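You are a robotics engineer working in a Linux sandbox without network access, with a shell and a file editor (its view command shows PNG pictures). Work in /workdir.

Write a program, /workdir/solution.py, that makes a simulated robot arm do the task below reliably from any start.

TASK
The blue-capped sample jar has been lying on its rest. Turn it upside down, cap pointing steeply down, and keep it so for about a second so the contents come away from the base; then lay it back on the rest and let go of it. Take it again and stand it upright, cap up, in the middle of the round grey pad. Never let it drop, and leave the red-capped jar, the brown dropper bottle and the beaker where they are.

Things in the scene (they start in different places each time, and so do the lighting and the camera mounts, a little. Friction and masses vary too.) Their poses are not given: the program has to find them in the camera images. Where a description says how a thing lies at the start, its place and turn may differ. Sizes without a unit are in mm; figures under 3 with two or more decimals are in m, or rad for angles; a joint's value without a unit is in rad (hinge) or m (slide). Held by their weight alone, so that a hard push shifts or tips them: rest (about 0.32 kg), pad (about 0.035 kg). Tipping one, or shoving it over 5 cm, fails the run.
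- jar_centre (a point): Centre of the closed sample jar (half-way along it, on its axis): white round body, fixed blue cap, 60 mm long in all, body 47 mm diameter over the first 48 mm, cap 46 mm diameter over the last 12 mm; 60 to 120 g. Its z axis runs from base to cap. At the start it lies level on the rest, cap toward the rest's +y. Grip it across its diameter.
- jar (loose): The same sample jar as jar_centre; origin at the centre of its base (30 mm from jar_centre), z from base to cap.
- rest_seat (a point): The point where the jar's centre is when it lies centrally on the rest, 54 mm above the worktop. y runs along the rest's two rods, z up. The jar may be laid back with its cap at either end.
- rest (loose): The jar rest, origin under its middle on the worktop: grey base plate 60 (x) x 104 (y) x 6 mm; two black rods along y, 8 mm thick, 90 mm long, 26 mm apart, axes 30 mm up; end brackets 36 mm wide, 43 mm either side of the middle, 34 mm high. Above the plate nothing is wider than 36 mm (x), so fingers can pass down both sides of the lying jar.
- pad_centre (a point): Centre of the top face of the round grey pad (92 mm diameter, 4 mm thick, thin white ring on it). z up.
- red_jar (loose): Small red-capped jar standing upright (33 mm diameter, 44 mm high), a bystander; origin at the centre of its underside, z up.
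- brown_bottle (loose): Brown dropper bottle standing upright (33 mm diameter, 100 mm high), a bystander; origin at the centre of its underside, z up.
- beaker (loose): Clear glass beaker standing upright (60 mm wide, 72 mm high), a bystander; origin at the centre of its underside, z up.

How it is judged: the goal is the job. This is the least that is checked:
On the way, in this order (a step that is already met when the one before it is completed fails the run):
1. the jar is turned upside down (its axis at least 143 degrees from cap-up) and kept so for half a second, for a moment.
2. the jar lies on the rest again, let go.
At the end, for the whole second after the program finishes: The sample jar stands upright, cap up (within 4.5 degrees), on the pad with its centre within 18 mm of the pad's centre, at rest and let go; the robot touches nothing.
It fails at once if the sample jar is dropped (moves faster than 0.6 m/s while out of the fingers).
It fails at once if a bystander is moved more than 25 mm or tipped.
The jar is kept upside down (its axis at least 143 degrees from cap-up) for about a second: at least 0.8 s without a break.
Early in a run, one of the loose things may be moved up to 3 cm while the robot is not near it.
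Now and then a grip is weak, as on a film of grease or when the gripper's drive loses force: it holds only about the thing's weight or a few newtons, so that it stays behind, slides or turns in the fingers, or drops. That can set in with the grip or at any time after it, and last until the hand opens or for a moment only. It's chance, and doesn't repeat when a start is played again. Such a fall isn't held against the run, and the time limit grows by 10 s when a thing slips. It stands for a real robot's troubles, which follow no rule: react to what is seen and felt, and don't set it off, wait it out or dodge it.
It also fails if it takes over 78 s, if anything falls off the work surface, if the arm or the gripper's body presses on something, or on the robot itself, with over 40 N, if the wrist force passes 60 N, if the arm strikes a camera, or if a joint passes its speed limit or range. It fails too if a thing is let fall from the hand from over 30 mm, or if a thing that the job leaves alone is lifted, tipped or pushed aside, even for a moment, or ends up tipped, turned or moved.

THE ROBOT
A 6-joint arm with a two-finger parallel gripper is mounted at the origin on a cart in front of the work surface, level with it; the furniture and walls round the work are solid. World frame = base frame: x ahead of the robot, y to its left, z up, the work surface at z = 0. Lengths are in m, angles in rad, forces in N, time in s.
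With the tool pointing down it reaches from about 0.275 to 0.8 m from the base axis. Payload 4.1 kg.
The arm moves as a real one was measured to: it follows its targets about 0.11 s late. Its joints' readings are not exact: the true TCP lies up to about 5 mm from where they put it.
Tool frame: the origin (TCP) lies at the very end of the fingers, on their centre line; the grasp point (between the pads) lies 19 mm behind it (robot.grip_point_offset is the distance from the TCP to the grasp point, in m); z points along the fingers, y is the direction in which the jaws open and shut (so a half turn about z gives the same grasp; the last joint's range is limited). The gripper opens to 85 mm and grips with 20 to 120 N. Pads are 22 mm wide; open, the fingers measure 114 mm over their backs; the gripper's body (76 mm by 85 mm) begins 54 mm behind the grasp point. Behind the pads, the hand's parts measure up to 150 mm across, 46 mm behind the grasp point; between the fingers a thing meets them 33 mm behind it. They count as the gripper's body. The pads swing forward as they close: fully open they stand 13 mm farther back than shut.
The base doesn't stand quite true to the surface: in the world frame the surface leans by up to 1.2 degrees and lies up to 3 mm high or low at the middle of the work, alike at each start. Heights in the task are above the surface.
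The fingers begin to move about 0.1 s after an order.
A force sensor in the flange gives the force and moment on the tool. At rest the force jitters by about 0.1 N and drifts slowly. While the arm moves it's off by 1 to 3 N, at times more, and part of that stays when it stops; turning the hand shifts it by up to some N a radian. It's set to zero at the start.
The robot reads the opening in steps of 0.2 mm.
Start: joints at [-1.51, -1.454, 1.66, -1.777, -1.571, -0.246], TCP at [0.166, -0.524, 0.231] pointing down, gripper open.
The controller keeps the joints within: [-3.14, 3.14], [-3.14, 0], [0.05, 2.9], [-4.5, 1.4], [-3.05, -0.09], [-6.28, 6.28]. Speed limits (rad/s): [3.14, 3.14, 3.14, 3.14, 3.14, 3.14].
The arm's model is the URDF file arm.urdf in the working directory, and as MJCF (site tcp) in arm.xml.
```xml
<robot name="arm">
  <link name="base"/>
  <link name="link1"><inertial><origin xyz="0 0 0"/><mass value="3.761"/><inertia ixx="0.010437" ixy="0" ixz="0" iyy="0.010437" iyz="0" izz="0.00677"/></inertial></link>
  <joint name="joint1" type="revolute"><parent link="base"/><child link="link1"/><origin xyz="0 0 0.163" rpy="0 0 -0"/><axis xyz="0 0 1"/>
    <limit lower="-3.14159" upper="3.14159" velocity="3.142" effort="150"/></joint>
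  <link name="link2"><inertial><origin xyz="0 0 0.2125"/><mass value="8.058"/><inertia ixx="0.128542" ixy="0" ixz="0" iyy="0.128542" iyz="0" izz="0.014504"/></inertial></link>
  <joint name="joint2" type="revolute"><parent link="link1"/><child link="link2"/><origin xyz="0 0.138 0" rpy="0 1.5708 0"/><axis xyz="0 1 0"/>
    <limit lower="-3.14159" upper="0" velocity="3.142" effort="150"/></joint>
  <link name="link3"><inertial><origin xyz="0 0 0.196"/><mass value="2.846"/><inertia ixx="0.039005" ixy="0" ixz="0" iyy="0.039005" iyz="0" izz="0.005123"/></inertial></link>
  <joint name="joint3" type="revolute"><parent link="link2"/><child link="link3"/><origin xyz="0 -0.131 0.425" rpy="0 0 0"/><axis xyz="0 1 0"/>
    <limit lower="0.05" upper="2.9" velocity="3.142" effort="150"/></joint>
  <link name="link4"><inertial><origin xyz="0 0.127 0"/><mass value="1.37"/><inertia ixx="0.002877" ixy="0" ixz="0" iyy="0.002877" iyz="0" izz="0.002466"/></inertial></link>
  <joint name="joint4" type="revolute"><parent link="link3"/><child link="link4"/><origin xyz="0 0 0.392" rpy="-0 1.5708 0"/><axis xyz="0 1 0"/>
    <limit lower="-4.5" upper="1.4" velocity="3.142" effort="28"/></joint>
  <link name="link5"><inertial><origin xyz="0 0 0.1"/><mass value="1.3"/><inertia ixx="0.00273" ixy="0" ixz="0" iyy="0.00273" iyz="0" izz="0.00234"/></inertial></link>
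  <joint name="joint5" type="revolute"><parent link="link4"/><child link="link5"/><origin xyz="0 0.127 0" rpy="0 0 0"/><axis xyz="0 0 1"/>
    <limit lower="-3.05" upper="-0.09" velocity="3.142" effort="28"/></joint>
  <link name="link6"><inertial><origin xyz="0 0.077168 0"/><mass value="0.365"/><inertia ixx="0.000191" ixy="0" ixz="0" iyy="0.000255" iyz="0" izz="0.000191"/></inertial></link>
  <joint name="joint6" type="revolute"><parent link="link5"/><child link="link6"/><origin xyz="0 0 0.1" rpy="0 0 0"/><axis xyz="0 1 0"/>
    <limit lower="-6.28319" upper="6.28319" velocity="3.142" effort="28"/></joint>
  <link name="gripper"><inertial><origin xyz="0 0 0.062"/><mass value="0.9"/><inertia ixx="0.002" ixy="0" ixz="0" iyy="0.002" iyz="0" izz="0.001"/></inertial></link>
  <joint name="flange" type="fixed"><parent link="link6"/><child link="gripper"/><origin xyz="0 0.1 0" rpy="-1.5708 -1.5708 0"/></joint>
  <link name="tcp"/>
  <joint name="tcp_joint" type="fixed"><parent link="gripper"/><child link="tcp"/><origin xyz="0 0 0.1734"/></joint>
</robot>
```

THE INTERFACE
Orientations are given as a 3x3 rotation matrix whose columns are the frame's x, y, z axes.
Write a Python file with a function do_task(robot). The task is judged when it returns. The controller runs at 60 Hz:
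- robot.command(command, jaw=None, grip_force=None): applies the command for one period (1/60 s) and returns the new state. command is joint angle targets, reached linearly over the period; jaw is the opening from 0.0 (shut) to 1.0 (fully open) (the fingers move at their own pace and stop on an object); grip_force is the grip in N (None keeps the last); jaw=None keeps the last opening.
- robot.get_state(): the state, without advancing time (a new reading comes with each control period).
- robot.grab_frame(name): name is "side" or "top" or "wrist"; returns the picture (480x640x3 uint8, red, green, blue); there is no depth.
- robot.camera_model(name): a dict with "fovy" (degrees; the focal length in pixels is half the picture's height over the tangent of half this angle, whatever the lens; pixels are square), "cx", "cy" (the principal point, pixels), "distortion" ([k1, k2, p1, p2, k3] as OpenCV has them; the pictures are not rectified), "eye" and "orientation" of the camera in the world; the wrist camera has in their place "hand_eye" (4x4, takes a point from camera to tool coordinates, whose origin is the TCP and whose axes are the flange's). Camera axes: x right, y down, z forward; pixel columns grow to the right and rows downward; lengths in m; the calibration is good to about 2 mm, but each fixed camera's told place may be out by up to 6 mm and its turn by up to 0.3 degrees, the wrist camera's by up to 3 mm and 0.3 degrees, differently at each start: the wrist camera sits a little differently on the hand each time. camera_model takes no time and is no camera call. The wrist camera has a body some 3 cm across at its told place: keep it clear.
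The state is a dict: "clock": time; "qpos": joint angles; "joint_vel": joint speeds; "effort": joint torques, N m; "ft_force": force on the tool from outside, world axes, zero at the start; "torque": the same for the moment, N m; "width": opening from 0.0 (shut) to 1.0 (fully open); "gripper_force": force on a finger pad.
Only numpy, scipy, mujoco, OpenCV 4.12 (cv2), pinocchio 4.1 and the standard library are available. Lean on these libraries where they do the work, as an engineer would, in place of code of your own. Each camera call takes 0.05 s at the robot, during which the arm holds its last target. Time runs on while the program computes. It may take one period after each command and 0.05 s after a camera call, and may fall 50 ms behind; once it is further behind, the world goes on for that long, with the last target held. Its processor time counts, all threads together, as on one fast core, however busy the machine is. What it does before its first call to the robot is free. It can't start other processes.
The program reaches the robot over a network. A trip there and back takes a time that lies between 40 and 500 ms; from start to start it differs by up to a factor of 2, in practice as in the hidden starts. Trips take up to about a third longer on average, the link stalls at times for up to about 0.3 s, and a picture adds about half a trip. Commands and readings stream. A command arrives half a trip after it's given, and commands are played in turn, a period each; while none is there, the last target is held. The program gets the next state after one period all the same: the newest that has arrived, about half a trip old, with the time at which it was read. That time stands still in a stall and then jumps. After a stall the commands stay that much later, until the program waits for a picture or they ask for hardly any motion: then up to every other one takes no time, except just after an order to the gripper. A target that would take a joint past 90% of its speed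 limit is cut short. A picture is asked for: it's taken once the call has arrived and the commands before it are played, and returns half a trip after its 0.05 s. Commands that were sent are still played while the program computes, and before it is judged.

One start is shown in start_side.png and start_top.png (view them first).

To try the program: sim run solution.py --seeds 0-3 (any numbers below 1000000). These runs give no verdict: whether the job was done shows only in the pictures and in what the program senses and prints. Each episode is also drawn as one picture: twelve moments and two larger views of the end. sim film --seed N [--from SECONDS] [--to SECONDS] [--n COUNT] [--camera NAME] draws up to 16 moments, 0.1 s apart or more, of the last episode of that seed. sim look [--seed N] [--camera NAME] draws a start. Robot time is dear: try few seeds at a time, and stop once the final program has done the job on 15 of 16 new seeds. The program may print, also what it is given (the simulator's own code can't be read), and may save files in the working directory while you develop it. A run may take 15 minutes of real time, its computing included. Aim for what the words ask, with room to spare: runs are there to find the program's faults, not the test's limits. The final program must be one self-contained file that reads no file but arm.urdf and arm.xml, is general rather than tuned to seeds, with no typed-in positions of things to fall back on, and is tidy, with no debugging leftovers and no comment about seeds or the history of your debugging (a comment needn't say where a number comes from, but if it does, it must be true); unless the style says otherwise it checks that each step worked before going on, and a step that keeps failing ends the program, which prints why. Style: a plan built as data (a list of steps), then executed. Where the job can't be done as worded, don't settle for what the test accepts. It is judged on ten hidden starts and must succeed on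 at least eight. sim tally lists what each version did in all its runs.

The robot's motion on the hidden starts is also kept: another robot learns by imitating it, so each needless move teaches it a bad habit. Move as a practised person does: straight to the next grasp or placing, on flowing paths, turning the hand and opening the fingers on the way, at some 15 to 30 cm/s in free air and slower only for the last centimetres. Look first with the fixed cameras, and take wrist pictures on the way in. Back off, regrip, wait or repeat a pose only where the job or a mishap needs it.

View /workdir/start_side.png

View /workdir/start_top.png

```bash
cd /workdir; ls -la; cat arm.xml; sim --help; sim run --help; sim look --help; sim film --help; nproc; python -V
```

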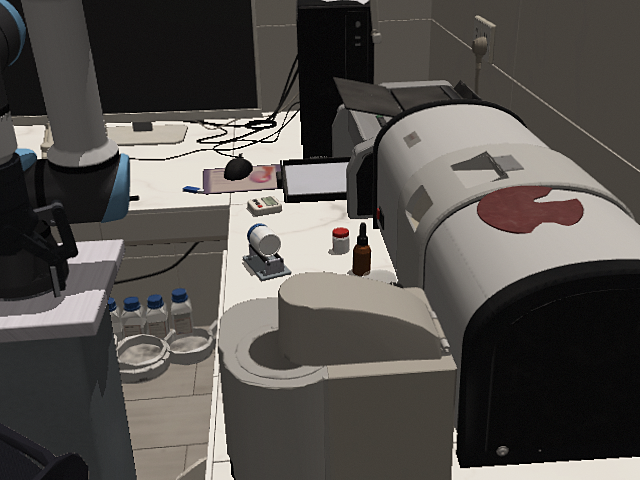

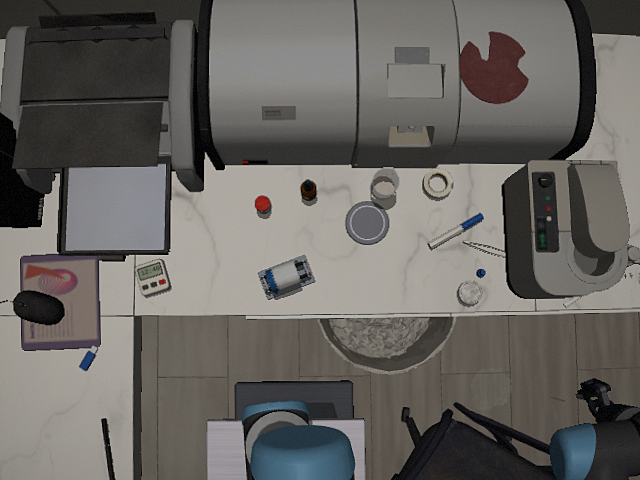

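```text
total 892
drwxr-xr-x  3 agent agent   4096 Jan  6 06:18 .
drwxr-xr-x 23 root  root    4096 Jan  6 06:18 ..
-rw-r--r--  1 agent agent   2853 Jan  1  1970 arm.urdf
-rw-r--r--  1 agent agent   1908 Jan  1  1970 arm.xml
drwxr-xr-x  2 agent agent   4096 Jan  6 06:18 pics
-rw-r--r--  1 agent agent 429739 Jan  1  1970 start_side.png
-rw-r--r--  1 agent agent 460268 Jan  1  1970 start_top.png
<mujoco model="arm">
  <compiler angle="radian" eulerseq="XYZ"/>
  <worldbody>
    <body name="link1" pos="0 0 0.163" euler="0 0 -0">
      <joint name="joint1" axis="0 0 1" range="-3.14159 3.14159" armature="2.92"/>
      <inertial pos="0 0 0" mass="3.761" fullinertia="0.010437 0.010437 0.00677 0 0 0"/>
      <body name="link2" pos="0 0.138 0" euler="0 1.5708 0">
        <joint name="joint2" axis="0 1 0" range="-3.14159 0" armature="2.92"/>
        <inertial pos="0 0 0.2125" mass="8.058" fullinertia="0.128542 0.128542 0.014504 0 0 0"/>
        <body name="link3" pos="0 -0.131 0.425" euler="0 0 0">
          <joint name="joint3" axis="0 1 0" range="0.05 2.9" armature="2.59"/>
          <inertial pos="0 0 0.196" mass="2.846" fullinertia="0.039005 0.039005 0.005123 0 0 0"/>
          <body name="link4" pos="0 0 0.392" euler="-0 1.5708 0">
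            <joint name="joint4" axis="0 1 0" range="-4.5 1.4" armature="0.302"/>
            <inertial pos="0 0.127 0" mass="1.37" fullinertia="0.002877 0.002877 0.002466 0 0 0"/>
            <body name="link5" pos="0 0.127 0" euler="0 0 0">
              <joint name="joint5" axis="0 0 1" range="-3.05 -0.09" armature="0.297"/>
              <inertial pos="0 0 0.1" mass="1.3" fullinertia="0.00273 0.00273 0.00234 0 0 0"/>
              <body name="link6" pos="0 0 0.1" euler="0 0 0">
                <joint name="joint6" axis="0 1 0" range="-6.28319 6.28319" armature="0.292"/>
                <inertial pos="0 0.077168 0" mass="0.365" fullinertia="0.000191 0.000255 0.000191 0 0 0"/>
                <body name="gripper" pos="0 0.1 0" euler="-1.5708 -1.5708 0">
                  <inertial pos="0 0 0.062" mass="0.9" diaginertia="0.002 0.002 0.001"/>
                  <site name="tcp" pos="0 0 0.1734"/>
                </body>
              </body>
            </body>
          </body>
        </body>
      </body>
    </body>
  </worldbody>
</mujoco>usage: sim [-h] {run,look,film,tally} ...

positional arguments:
  {run,look,film,tally}

options:
  -h, --help            show this help message and exit
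usage: sim run [-h] [--seeds SEEDS] [--film] program

positional arguments:
  program

options:
  -h, --help     show this help message and exit
  --seeds SEEDS
  --film
usage: sim look [-h] [--seed SEED] [--camera CAMERA]

options:
  -h, --help       show this help message and exit
  --seed SEED
  --camera CAMERA
usage: sim film [-h] [--seed SEED] [--from START] [--to STOP] [--n N]
                [--camera CAMERA]

options:
  -h, --help       show this help message and exit
  --seed SEED
  --from START
  --to STOP
  --n N
  --camera CAMERA
4
Python 3.13.15
```

```bash
cd /workdir; for s in 0 1 2 3 4 5; do sim look --seed $s --camera top; done; sim look --seed 0 --camera wrist; sim look --seed 0; ls pics; sim tally
```

```text
picture: /workdir/pics/look_1.png
picture: /workdir/pics/look_2.png
picture: /workdir/pics/look_3.png
picture: /workdir/pics/look_4.png
picture: /workdir/pics/look_5.png
picture: /workdir/pics/look_6.png
picture: /workdir/pics/look_7.png
picture: /workdir/pics/look_8.png
look_1.png
look_2.png
look_3.png
look_4.png
look_5.png
look_6.png
look_7.png
look_8.png
no runs yet
```

```bash
cd /workdir; python -c "
import cv2,numpy as np
I=[cv2.imread(f'pics/look_{i}.png') for i in range(1,9)]
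print([i.shape for i in I])
C=[cv2.resize(i[130:340,180:520],None,fx=2,fy=2,interpolation=cv2.INTER_CUBIC) for i in I[:6]]
cv2.imwrite('m.png',np.vstack([np.hstack(C[k:k+2]) for k in (0,2,4)]))
"
```

View /workdir/m.png

View /workdir/pics/look_7.png

View /workdir/pics/look_8.png

```text
[(480, 640, 3), (480, 640, 3), (480, 640, 3), (480, 640, 3), (480, 640, 3), (480, 640, 3), (480, 640, 3), (480, 640, 3)]
```

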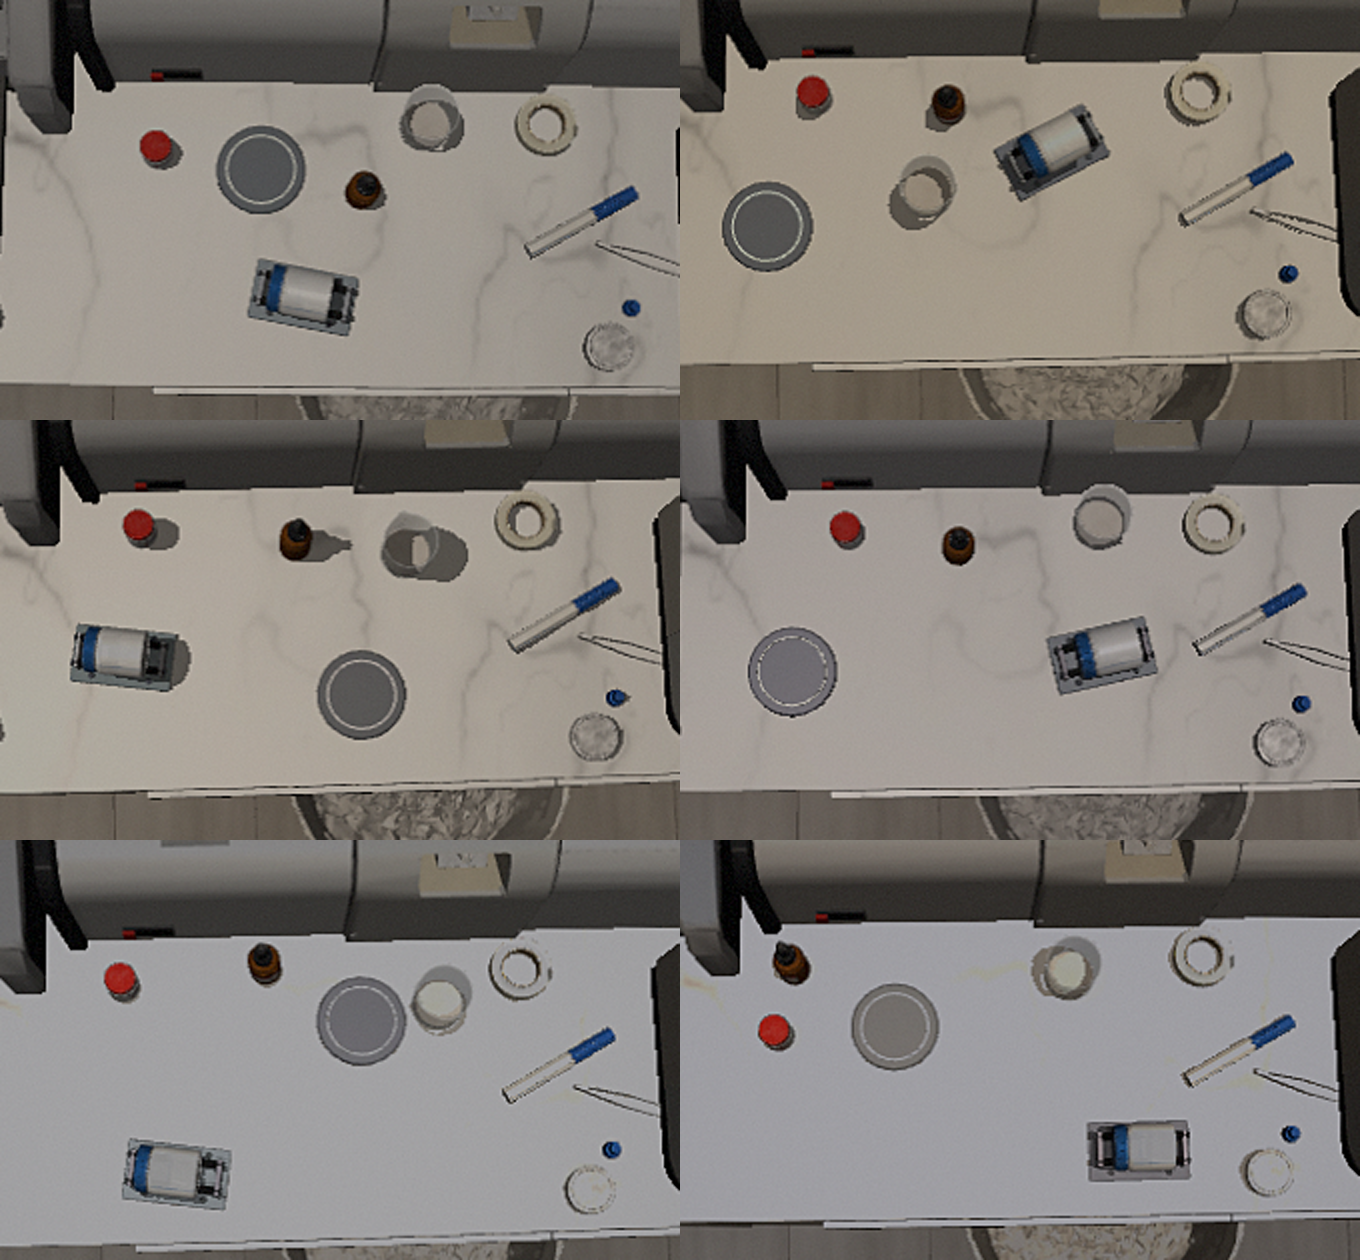

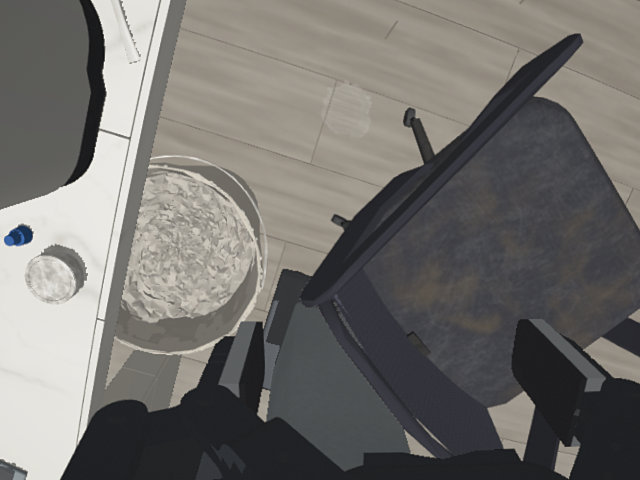

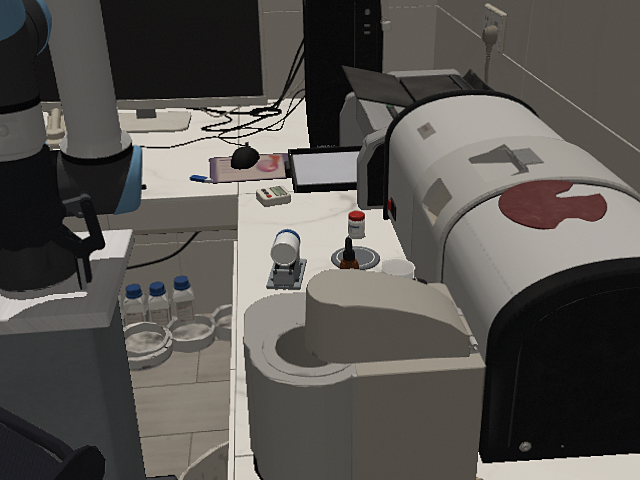

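```bash
cd /workdir; mkdir -p dev; cat > dev/probe.py <<'E'
import numpy as np, cv2, pickle, time
def do_task(robot):
    np.set_printoptions(precision=4,suppress=True)
    print([a for a in dir(robot) if not a.startswith('_')], robot.grip_point_offset)
    s=robot.get_state(); print(s)
    D={}
    for n in ('top','side','wrist'):
        m=robot.camera_model(n); print(n,m)
        D[n]=(m,robot.grab_frame(n)); print(robot.get_state()['clock'])
    q=s['qpos']
    for i in range(20): print(round(robot.command(q)['clock'],3),end=' ')
    pickle.dump(D,open('/workdir/dev/probe.pkl','wb'))
E
sim run dev/probe.py --seeds 0; for s in $(seq 6 41); do sim look --seed $s --camera top >/dev/null; done; ls pics | wc -l
```

```text
seed 0: ran (2.62 s)
  peaks (forces smoothed over 0.04 s; joint_speed as a share of its limit): {'wrist_N': 0.03, 'joint_speed': 0.0}
  printed:
    ['Unreachable', 'camera_model', 'command', 'get_state', 'grab_frame', 'grip_point_offset'] 0.0187
    {'clock': 0.0, 'qpos': array([-1.5101, -1.4535,  1.66  , -1.7773, -1.5708, -0.2461]), 'joint_vel': array([ 0.0004, -0.0002, -0.0015,  0.0007, -0.001 ,  0.0003]), 'effort': array([ -0.4909, -27.7669, -22.7112,  -2.5428,  -0.0256,   0.0054]), 'ft_force': array([0., 0., 0.]), 'torque': array([-0.    , -0.0005,  0.0003]), 'gripper_force': 0.0, 'width': 1.0003981264637}
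    top {'fovy': 39.063382440703705, 'cx': 318.0682029079803, 'cy': 234.63500495560558, 'distortion': array([-0.1474,  0.    ,  0.    ,  0.    ,  0.    ]), 'eye': array([ 0.3237, -0.0562,  1.363 ]), 'orientation': array([[ 0.0027, -0.9871,  0.1602],
           [-1.    , -0.0013,  0.0085],
           [-0.0082, -0.1602, -0.987 ]])}
    0.2083
    side {'fovy': 36.05624459541931, 'cx': 322.48397948396075, 'cy': 238.74200011463049, 'distortion': array([0.1067, 0.    , 0.    , 0.    , 0.    ]), 'eye': array([ 0.4075, -1.2395,  0.6419]), 'orientation': array([[ 0.9952, -0.0518,  0.0826],
           [-0.097 , -0.4366,  0.8944],
           [-0.0102, -0.8981, -0.4396]])}
    0.5333
    wrist {'fovy': 58.23253460038214, 'cx': 318.16240370966744, 'cy': 241.21805681505245, 'distortion': array([-0.0734,  0.    ,  0.    ,  0.    ,  0.    ]), 'hand_eye': array([[-0.0002, -0.9573, -0.289 ,  0.0734],
           [ 1.    , -0.0002,  0.0001, -0.0239],
           [-0.0002, -0.289 ,  0.9573, -0.1422],
           [ 0.    ,  0.    ,  0.    ,  1.    ]])}
    0.8333
    0.85 0.858 0.875 0.9 0.908 0.925 0.95 0.967 0.983 1.0 1.017 1.017 1.033 1.067 1.075 1.092 1.117 1.125 1.133 1.15 
seed 0 drawn, picture: /workdir/pics/film_1_0.png
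1 run
45
```

```bash
cd /workdir; python -c "
import cv2,numpy as np
I=[cv2.imread(f'pics/look_{i}.png') for i in range(9,45)]
C=[i[130:340,180:520] for i in I]
cv2.imwrite('m.png',np.vstack([np.hstack(C[k:k+5]) for k in range(0,35,5)]))
"
```

View /workdir/m.png

View /workdir/pics/film_1_0.png

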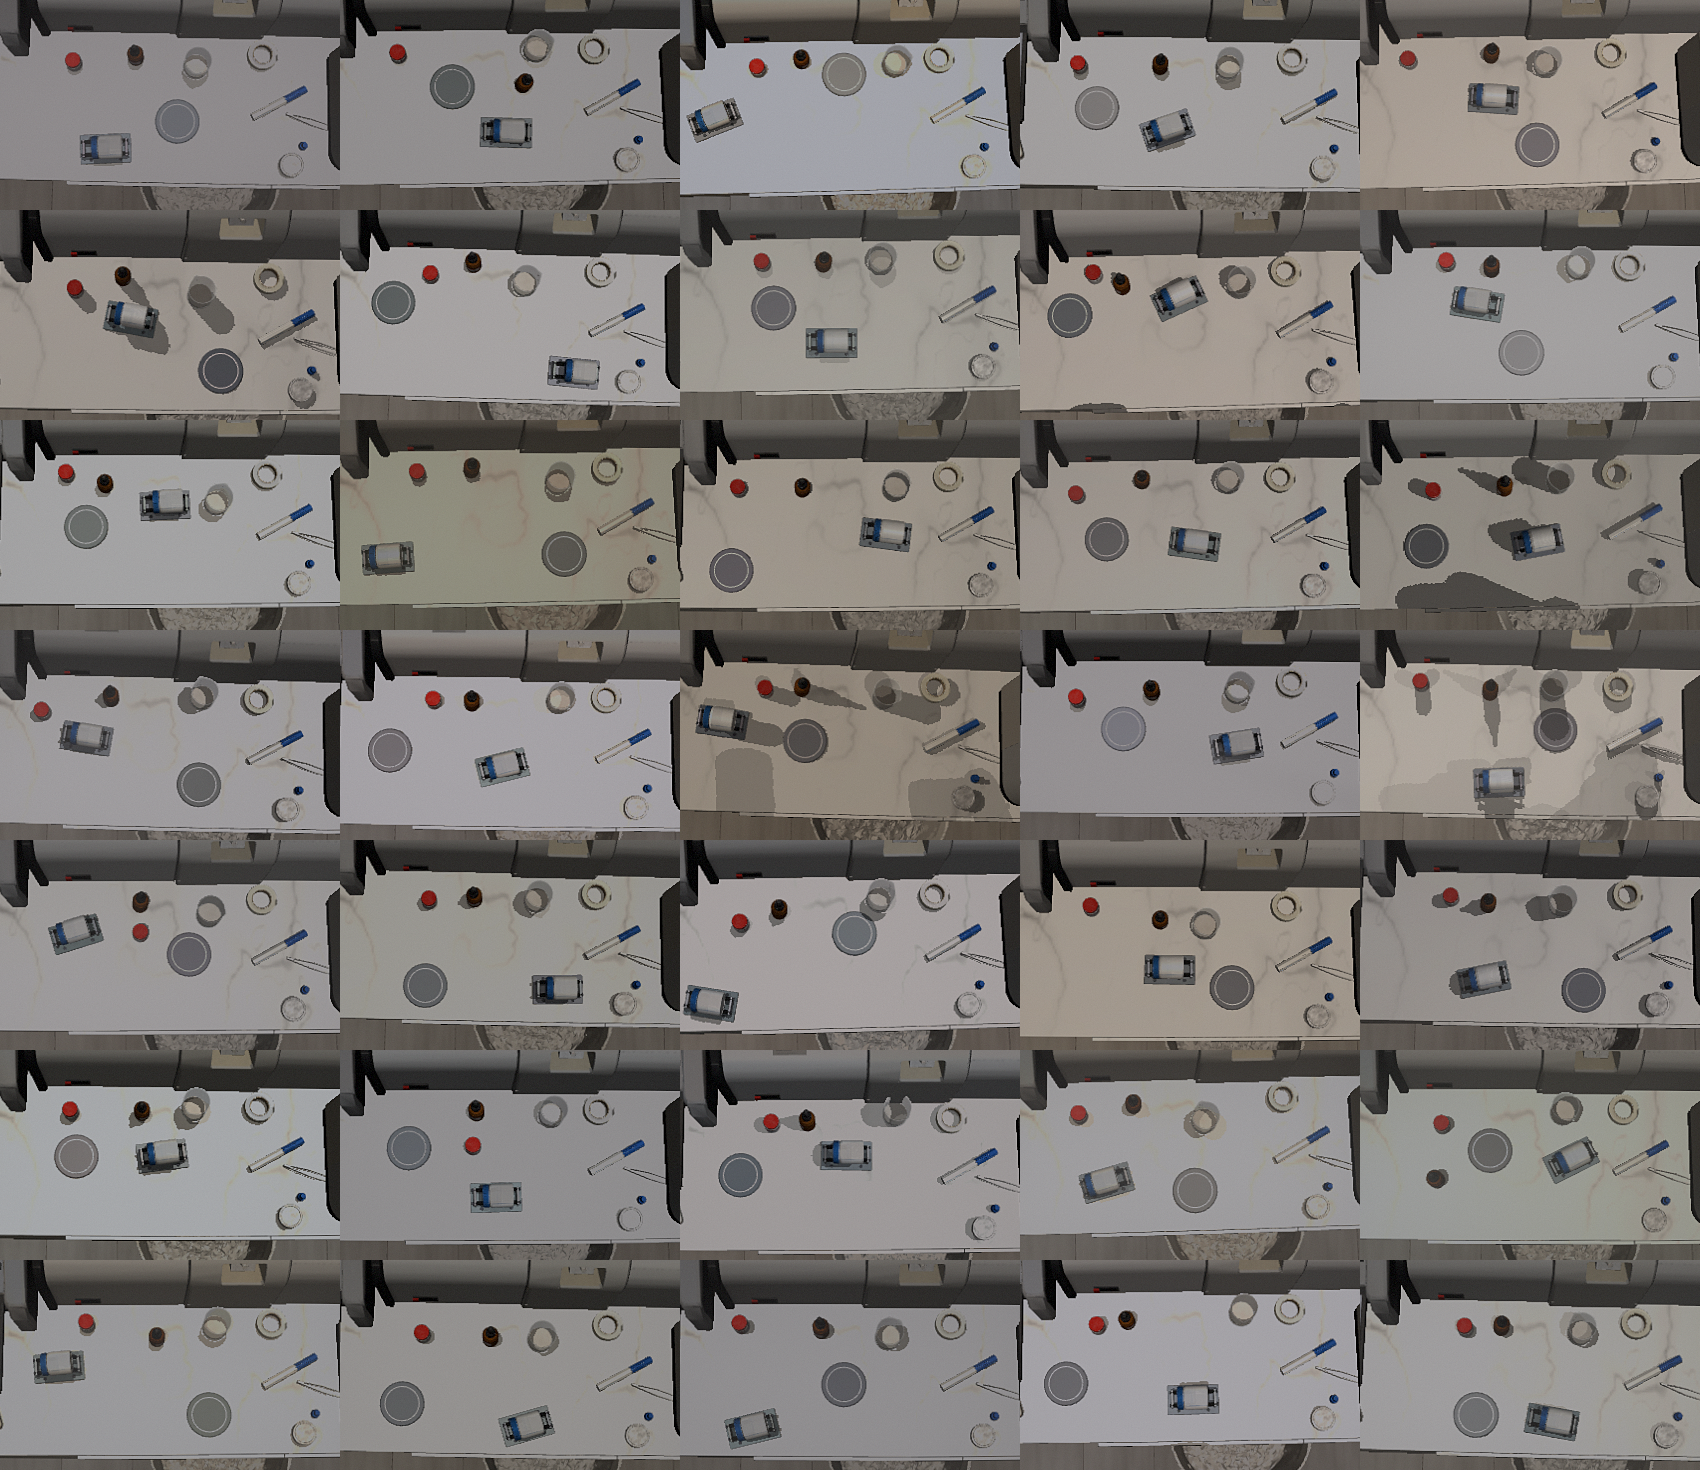

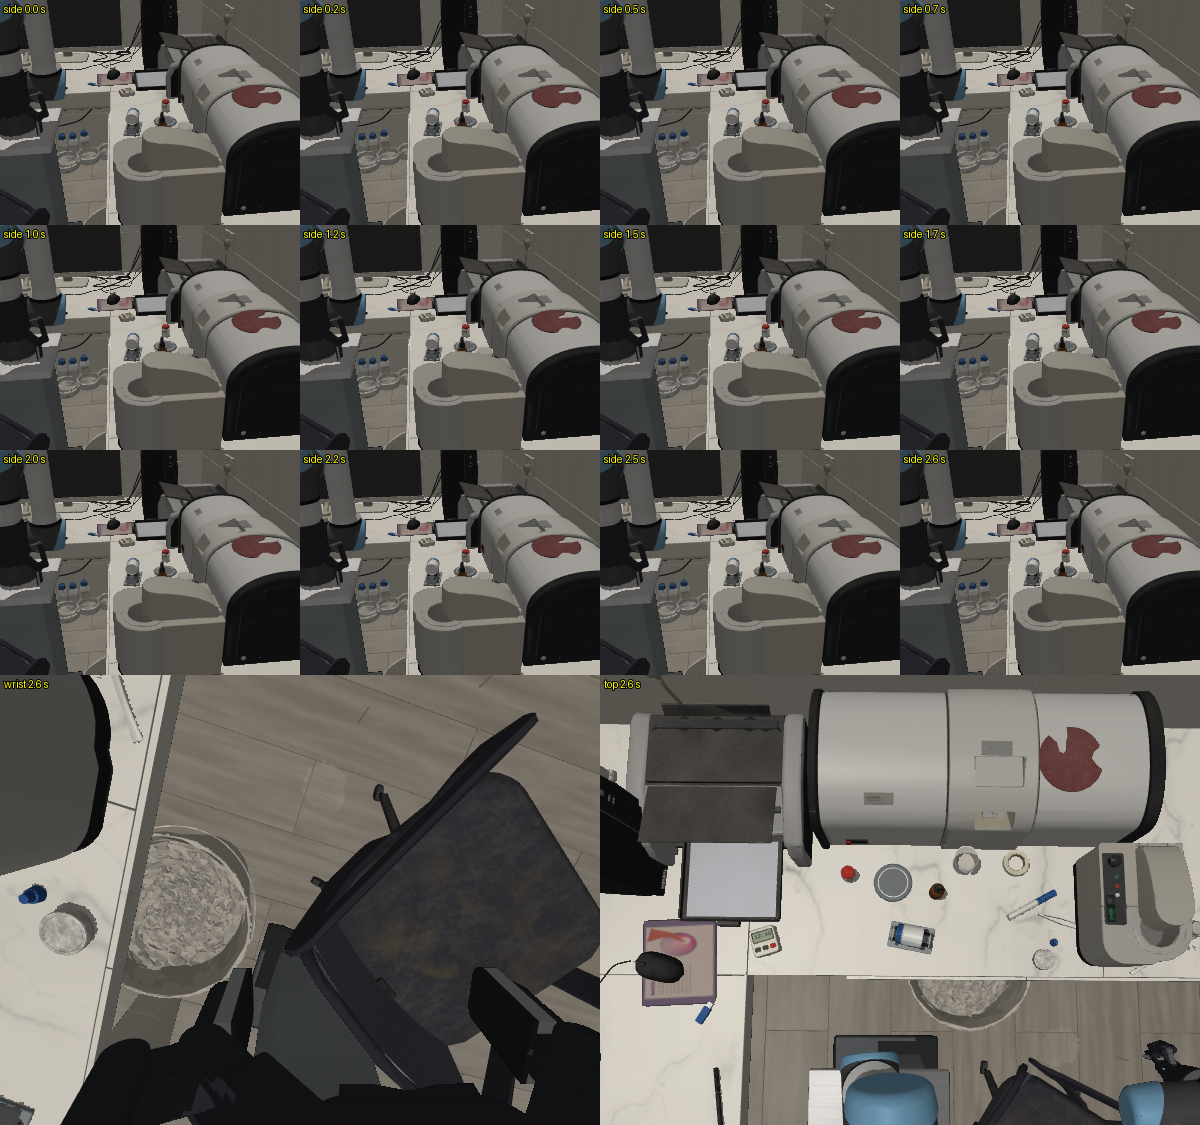

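```bash
cd /workdir; cat > dev/rect.py <<'E'
import pickle,cv2,numpy as np
D=pickle.load(open('dev/probe.pkl','rb'))
def proj(m,P):
    f=240/np.tan(np.radians(m['fovy'])/2);K=np.array([[f,0,m['cx']],[0,f,m['cy']],[0,0,1]])
    pc=(P-m['eye'])@m['orientation']
    return cv2.projectPoints(pc.reshape(-1,3),np.zeros(3),np.zeros(3),K,m['distortion'])[0].reshape(-1,2)
if __name__=='__main__':
  out=[]
  for n in('top','side'):
    m,im=D[n]; im=cv2.resize(im[...,::-1],None,fx=2,fy=2,interpolation=cv2.INTER_CUBIC)
    for x in np.arange(.3,1.01,.1):
        p=proj(m,np.array([[x,y,0] for y in np.linspace(-.7,.6,30)]))*2+.5
        cv2.polylines(im,[p.astype(np.int32)],False,(0,200,0),1)
    for y in np.arange(-.7,.61,.1):
        p=proj(m,np.array([[x,y,0] for x in np.linspace(.3,1,30)]))*2+.5
        cv2.polylines(im,[p.astype(np.int32)],False,(0,200,0),1); cv2.putText(im,f'{y:.1f}',tuple(p[0].astype(int)),0,.5,(0,255,255))
    cv2.imwrite(f'{n}.png',im)
E
python dev/rect.py
```

View /workdir/top.png

View /workdir/side.png

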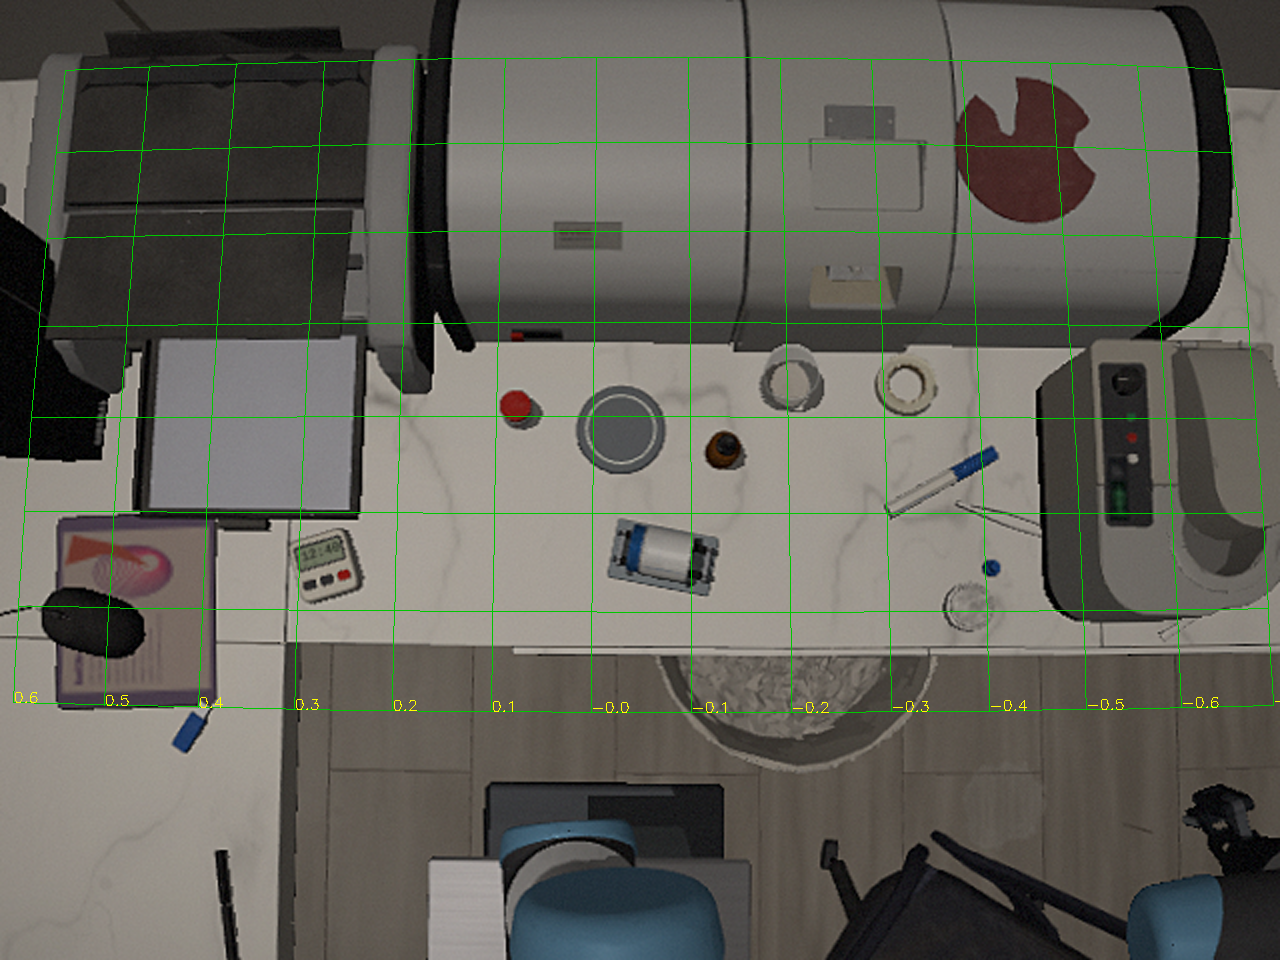

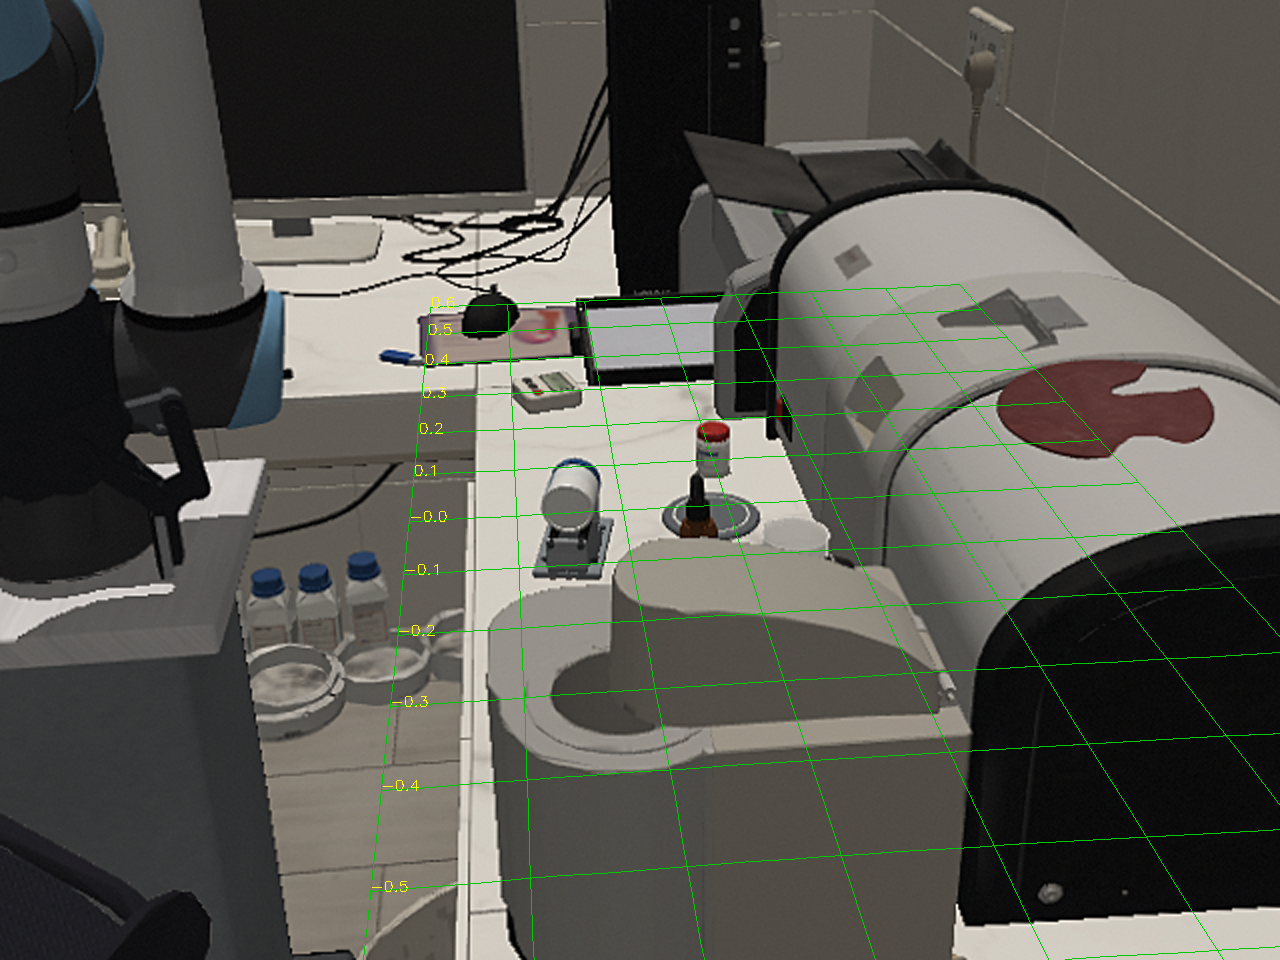

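```bash
cd /workdir; cat > dev/tri.py <<'E'
import sys; sys.path.insert(0,'dev')
from rect import *
from scipy.optimize import least_squares
pts={'red notch':((1074,148),(1120,436)),'red tip':((1017,79),(1145,369)),'label':((587,236),(852,262)),'window':((852,287),(875,400)),'hinge near':((1175,344),(912,618)),'hinge far':((1272,347),(950,695)),'flap':((50,337),(686,132)),'redcap':((515,405),(713,429)),'bottle':((728,443),(697,476)),'switch':((516,335),(779,410)),'lidfront':((1245,525),(615,600)),'printer foot':((428,390),(720,415))}
for k,(a,b) in pts.items():
    r=least_squares(lambda P:np.r_[proj(D['top'][0],P)[0]-np.array(a)/2,proj(D['side'][0],P)[0]-np.array(b)/2],[.6,0,.1]);print(k,r.x.round(3),r.fun.round(1))
def on(n,uv,ax,v):
    f=lambda p:np.insert(p,ax,v)
    return f(least_squares(lambda p:proj(D[n][0],f(p))[0]-np.array(uv)/2,[.6,.1]).x).round(3)
for uv in[(770,435),(775,270),(800,225),(850,195),(940,180)]:print('analyser',on('side',uv,1,.13))
for uv in[(715,410),(718,300),(735,270),(775,255)]:print('printer',on('side',uv,1,.18))
for uv in[(590,380),(590,368)]:print('tray',on('side',uv,1,.235))
for uv in[(490,630),(600,587),(640,545),(890,568)]:print('cf',on('side',uv,1,-.46),on('side',uv,1,-.52))
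E
python dev/tri.py
```

```text
red notch [ 0.782 -0.43   0.257] [-1.1  4.6  2.9 -1.2]
red tip [ 0.824 -0.372  0.279] [-2.9 11.   7.4 -3.1]
label [ 0.71  -0.003  0.236] [-0.2  1.4  1.4 -0.4]
window [ 0.675 -0.238  0.205] [-0.1  0.8  0.7 -0.2]
hinge near [ 0.626 -0.534  0.197] [-0.2  1.6  0.9 -0.3]
hinge far [ 0.621 -0.623  0.206] [-0.3  2.   1.1 -0.3]
flap [0.621 0.47  0.245] [-0.1  1.   1.2 -0.3]
redcap [0.6   0.076 0.045] [-0.1  1.4  1.3 -0.3]
bottle [ 0.554 -0.133  0.097] [-0.   0.3  0.2 -0. ]
switch [0.666 0.075 0.063] [-0.2  1.9  1.9 -0.4]
lidfront [ 0.454 -0.569  0.241] [ 0.   2.2  1.3 -0.2]
printer foot [0.621 0.168 0.019] [-0.1  1.4  1.5 -0.3]
analyser [0.664 0.13  0.01 ]
analyser [0.664 0.13  0.187]
analyser [0.687 0.13  0.231]
analyser [0.734 0.13  0.258]
analyser [0.821 0.13  0.269]
printer [0.614 0.18  0.019]
printer [0.616 0.18  0.141]
printer [0.632 0.18  0.172]
printer [0.673 0.18  0.186]
tray [0.485 0.235 0.038]
tray [0.486 0.235 0.051]
cf [ 0.383 -0.46   0.16 ] [ 0.385 -0.52   0.197]
cf [ 0.451 -0.46   0.186] [ 0.448 -0.52   0.221]
cf [ 0.476 -0.46   0.214] [ 0.471 -0.52   0.247]
cf [ 0.631 -0.46   0.188] [ 0.614 -0.52   0.223]
```

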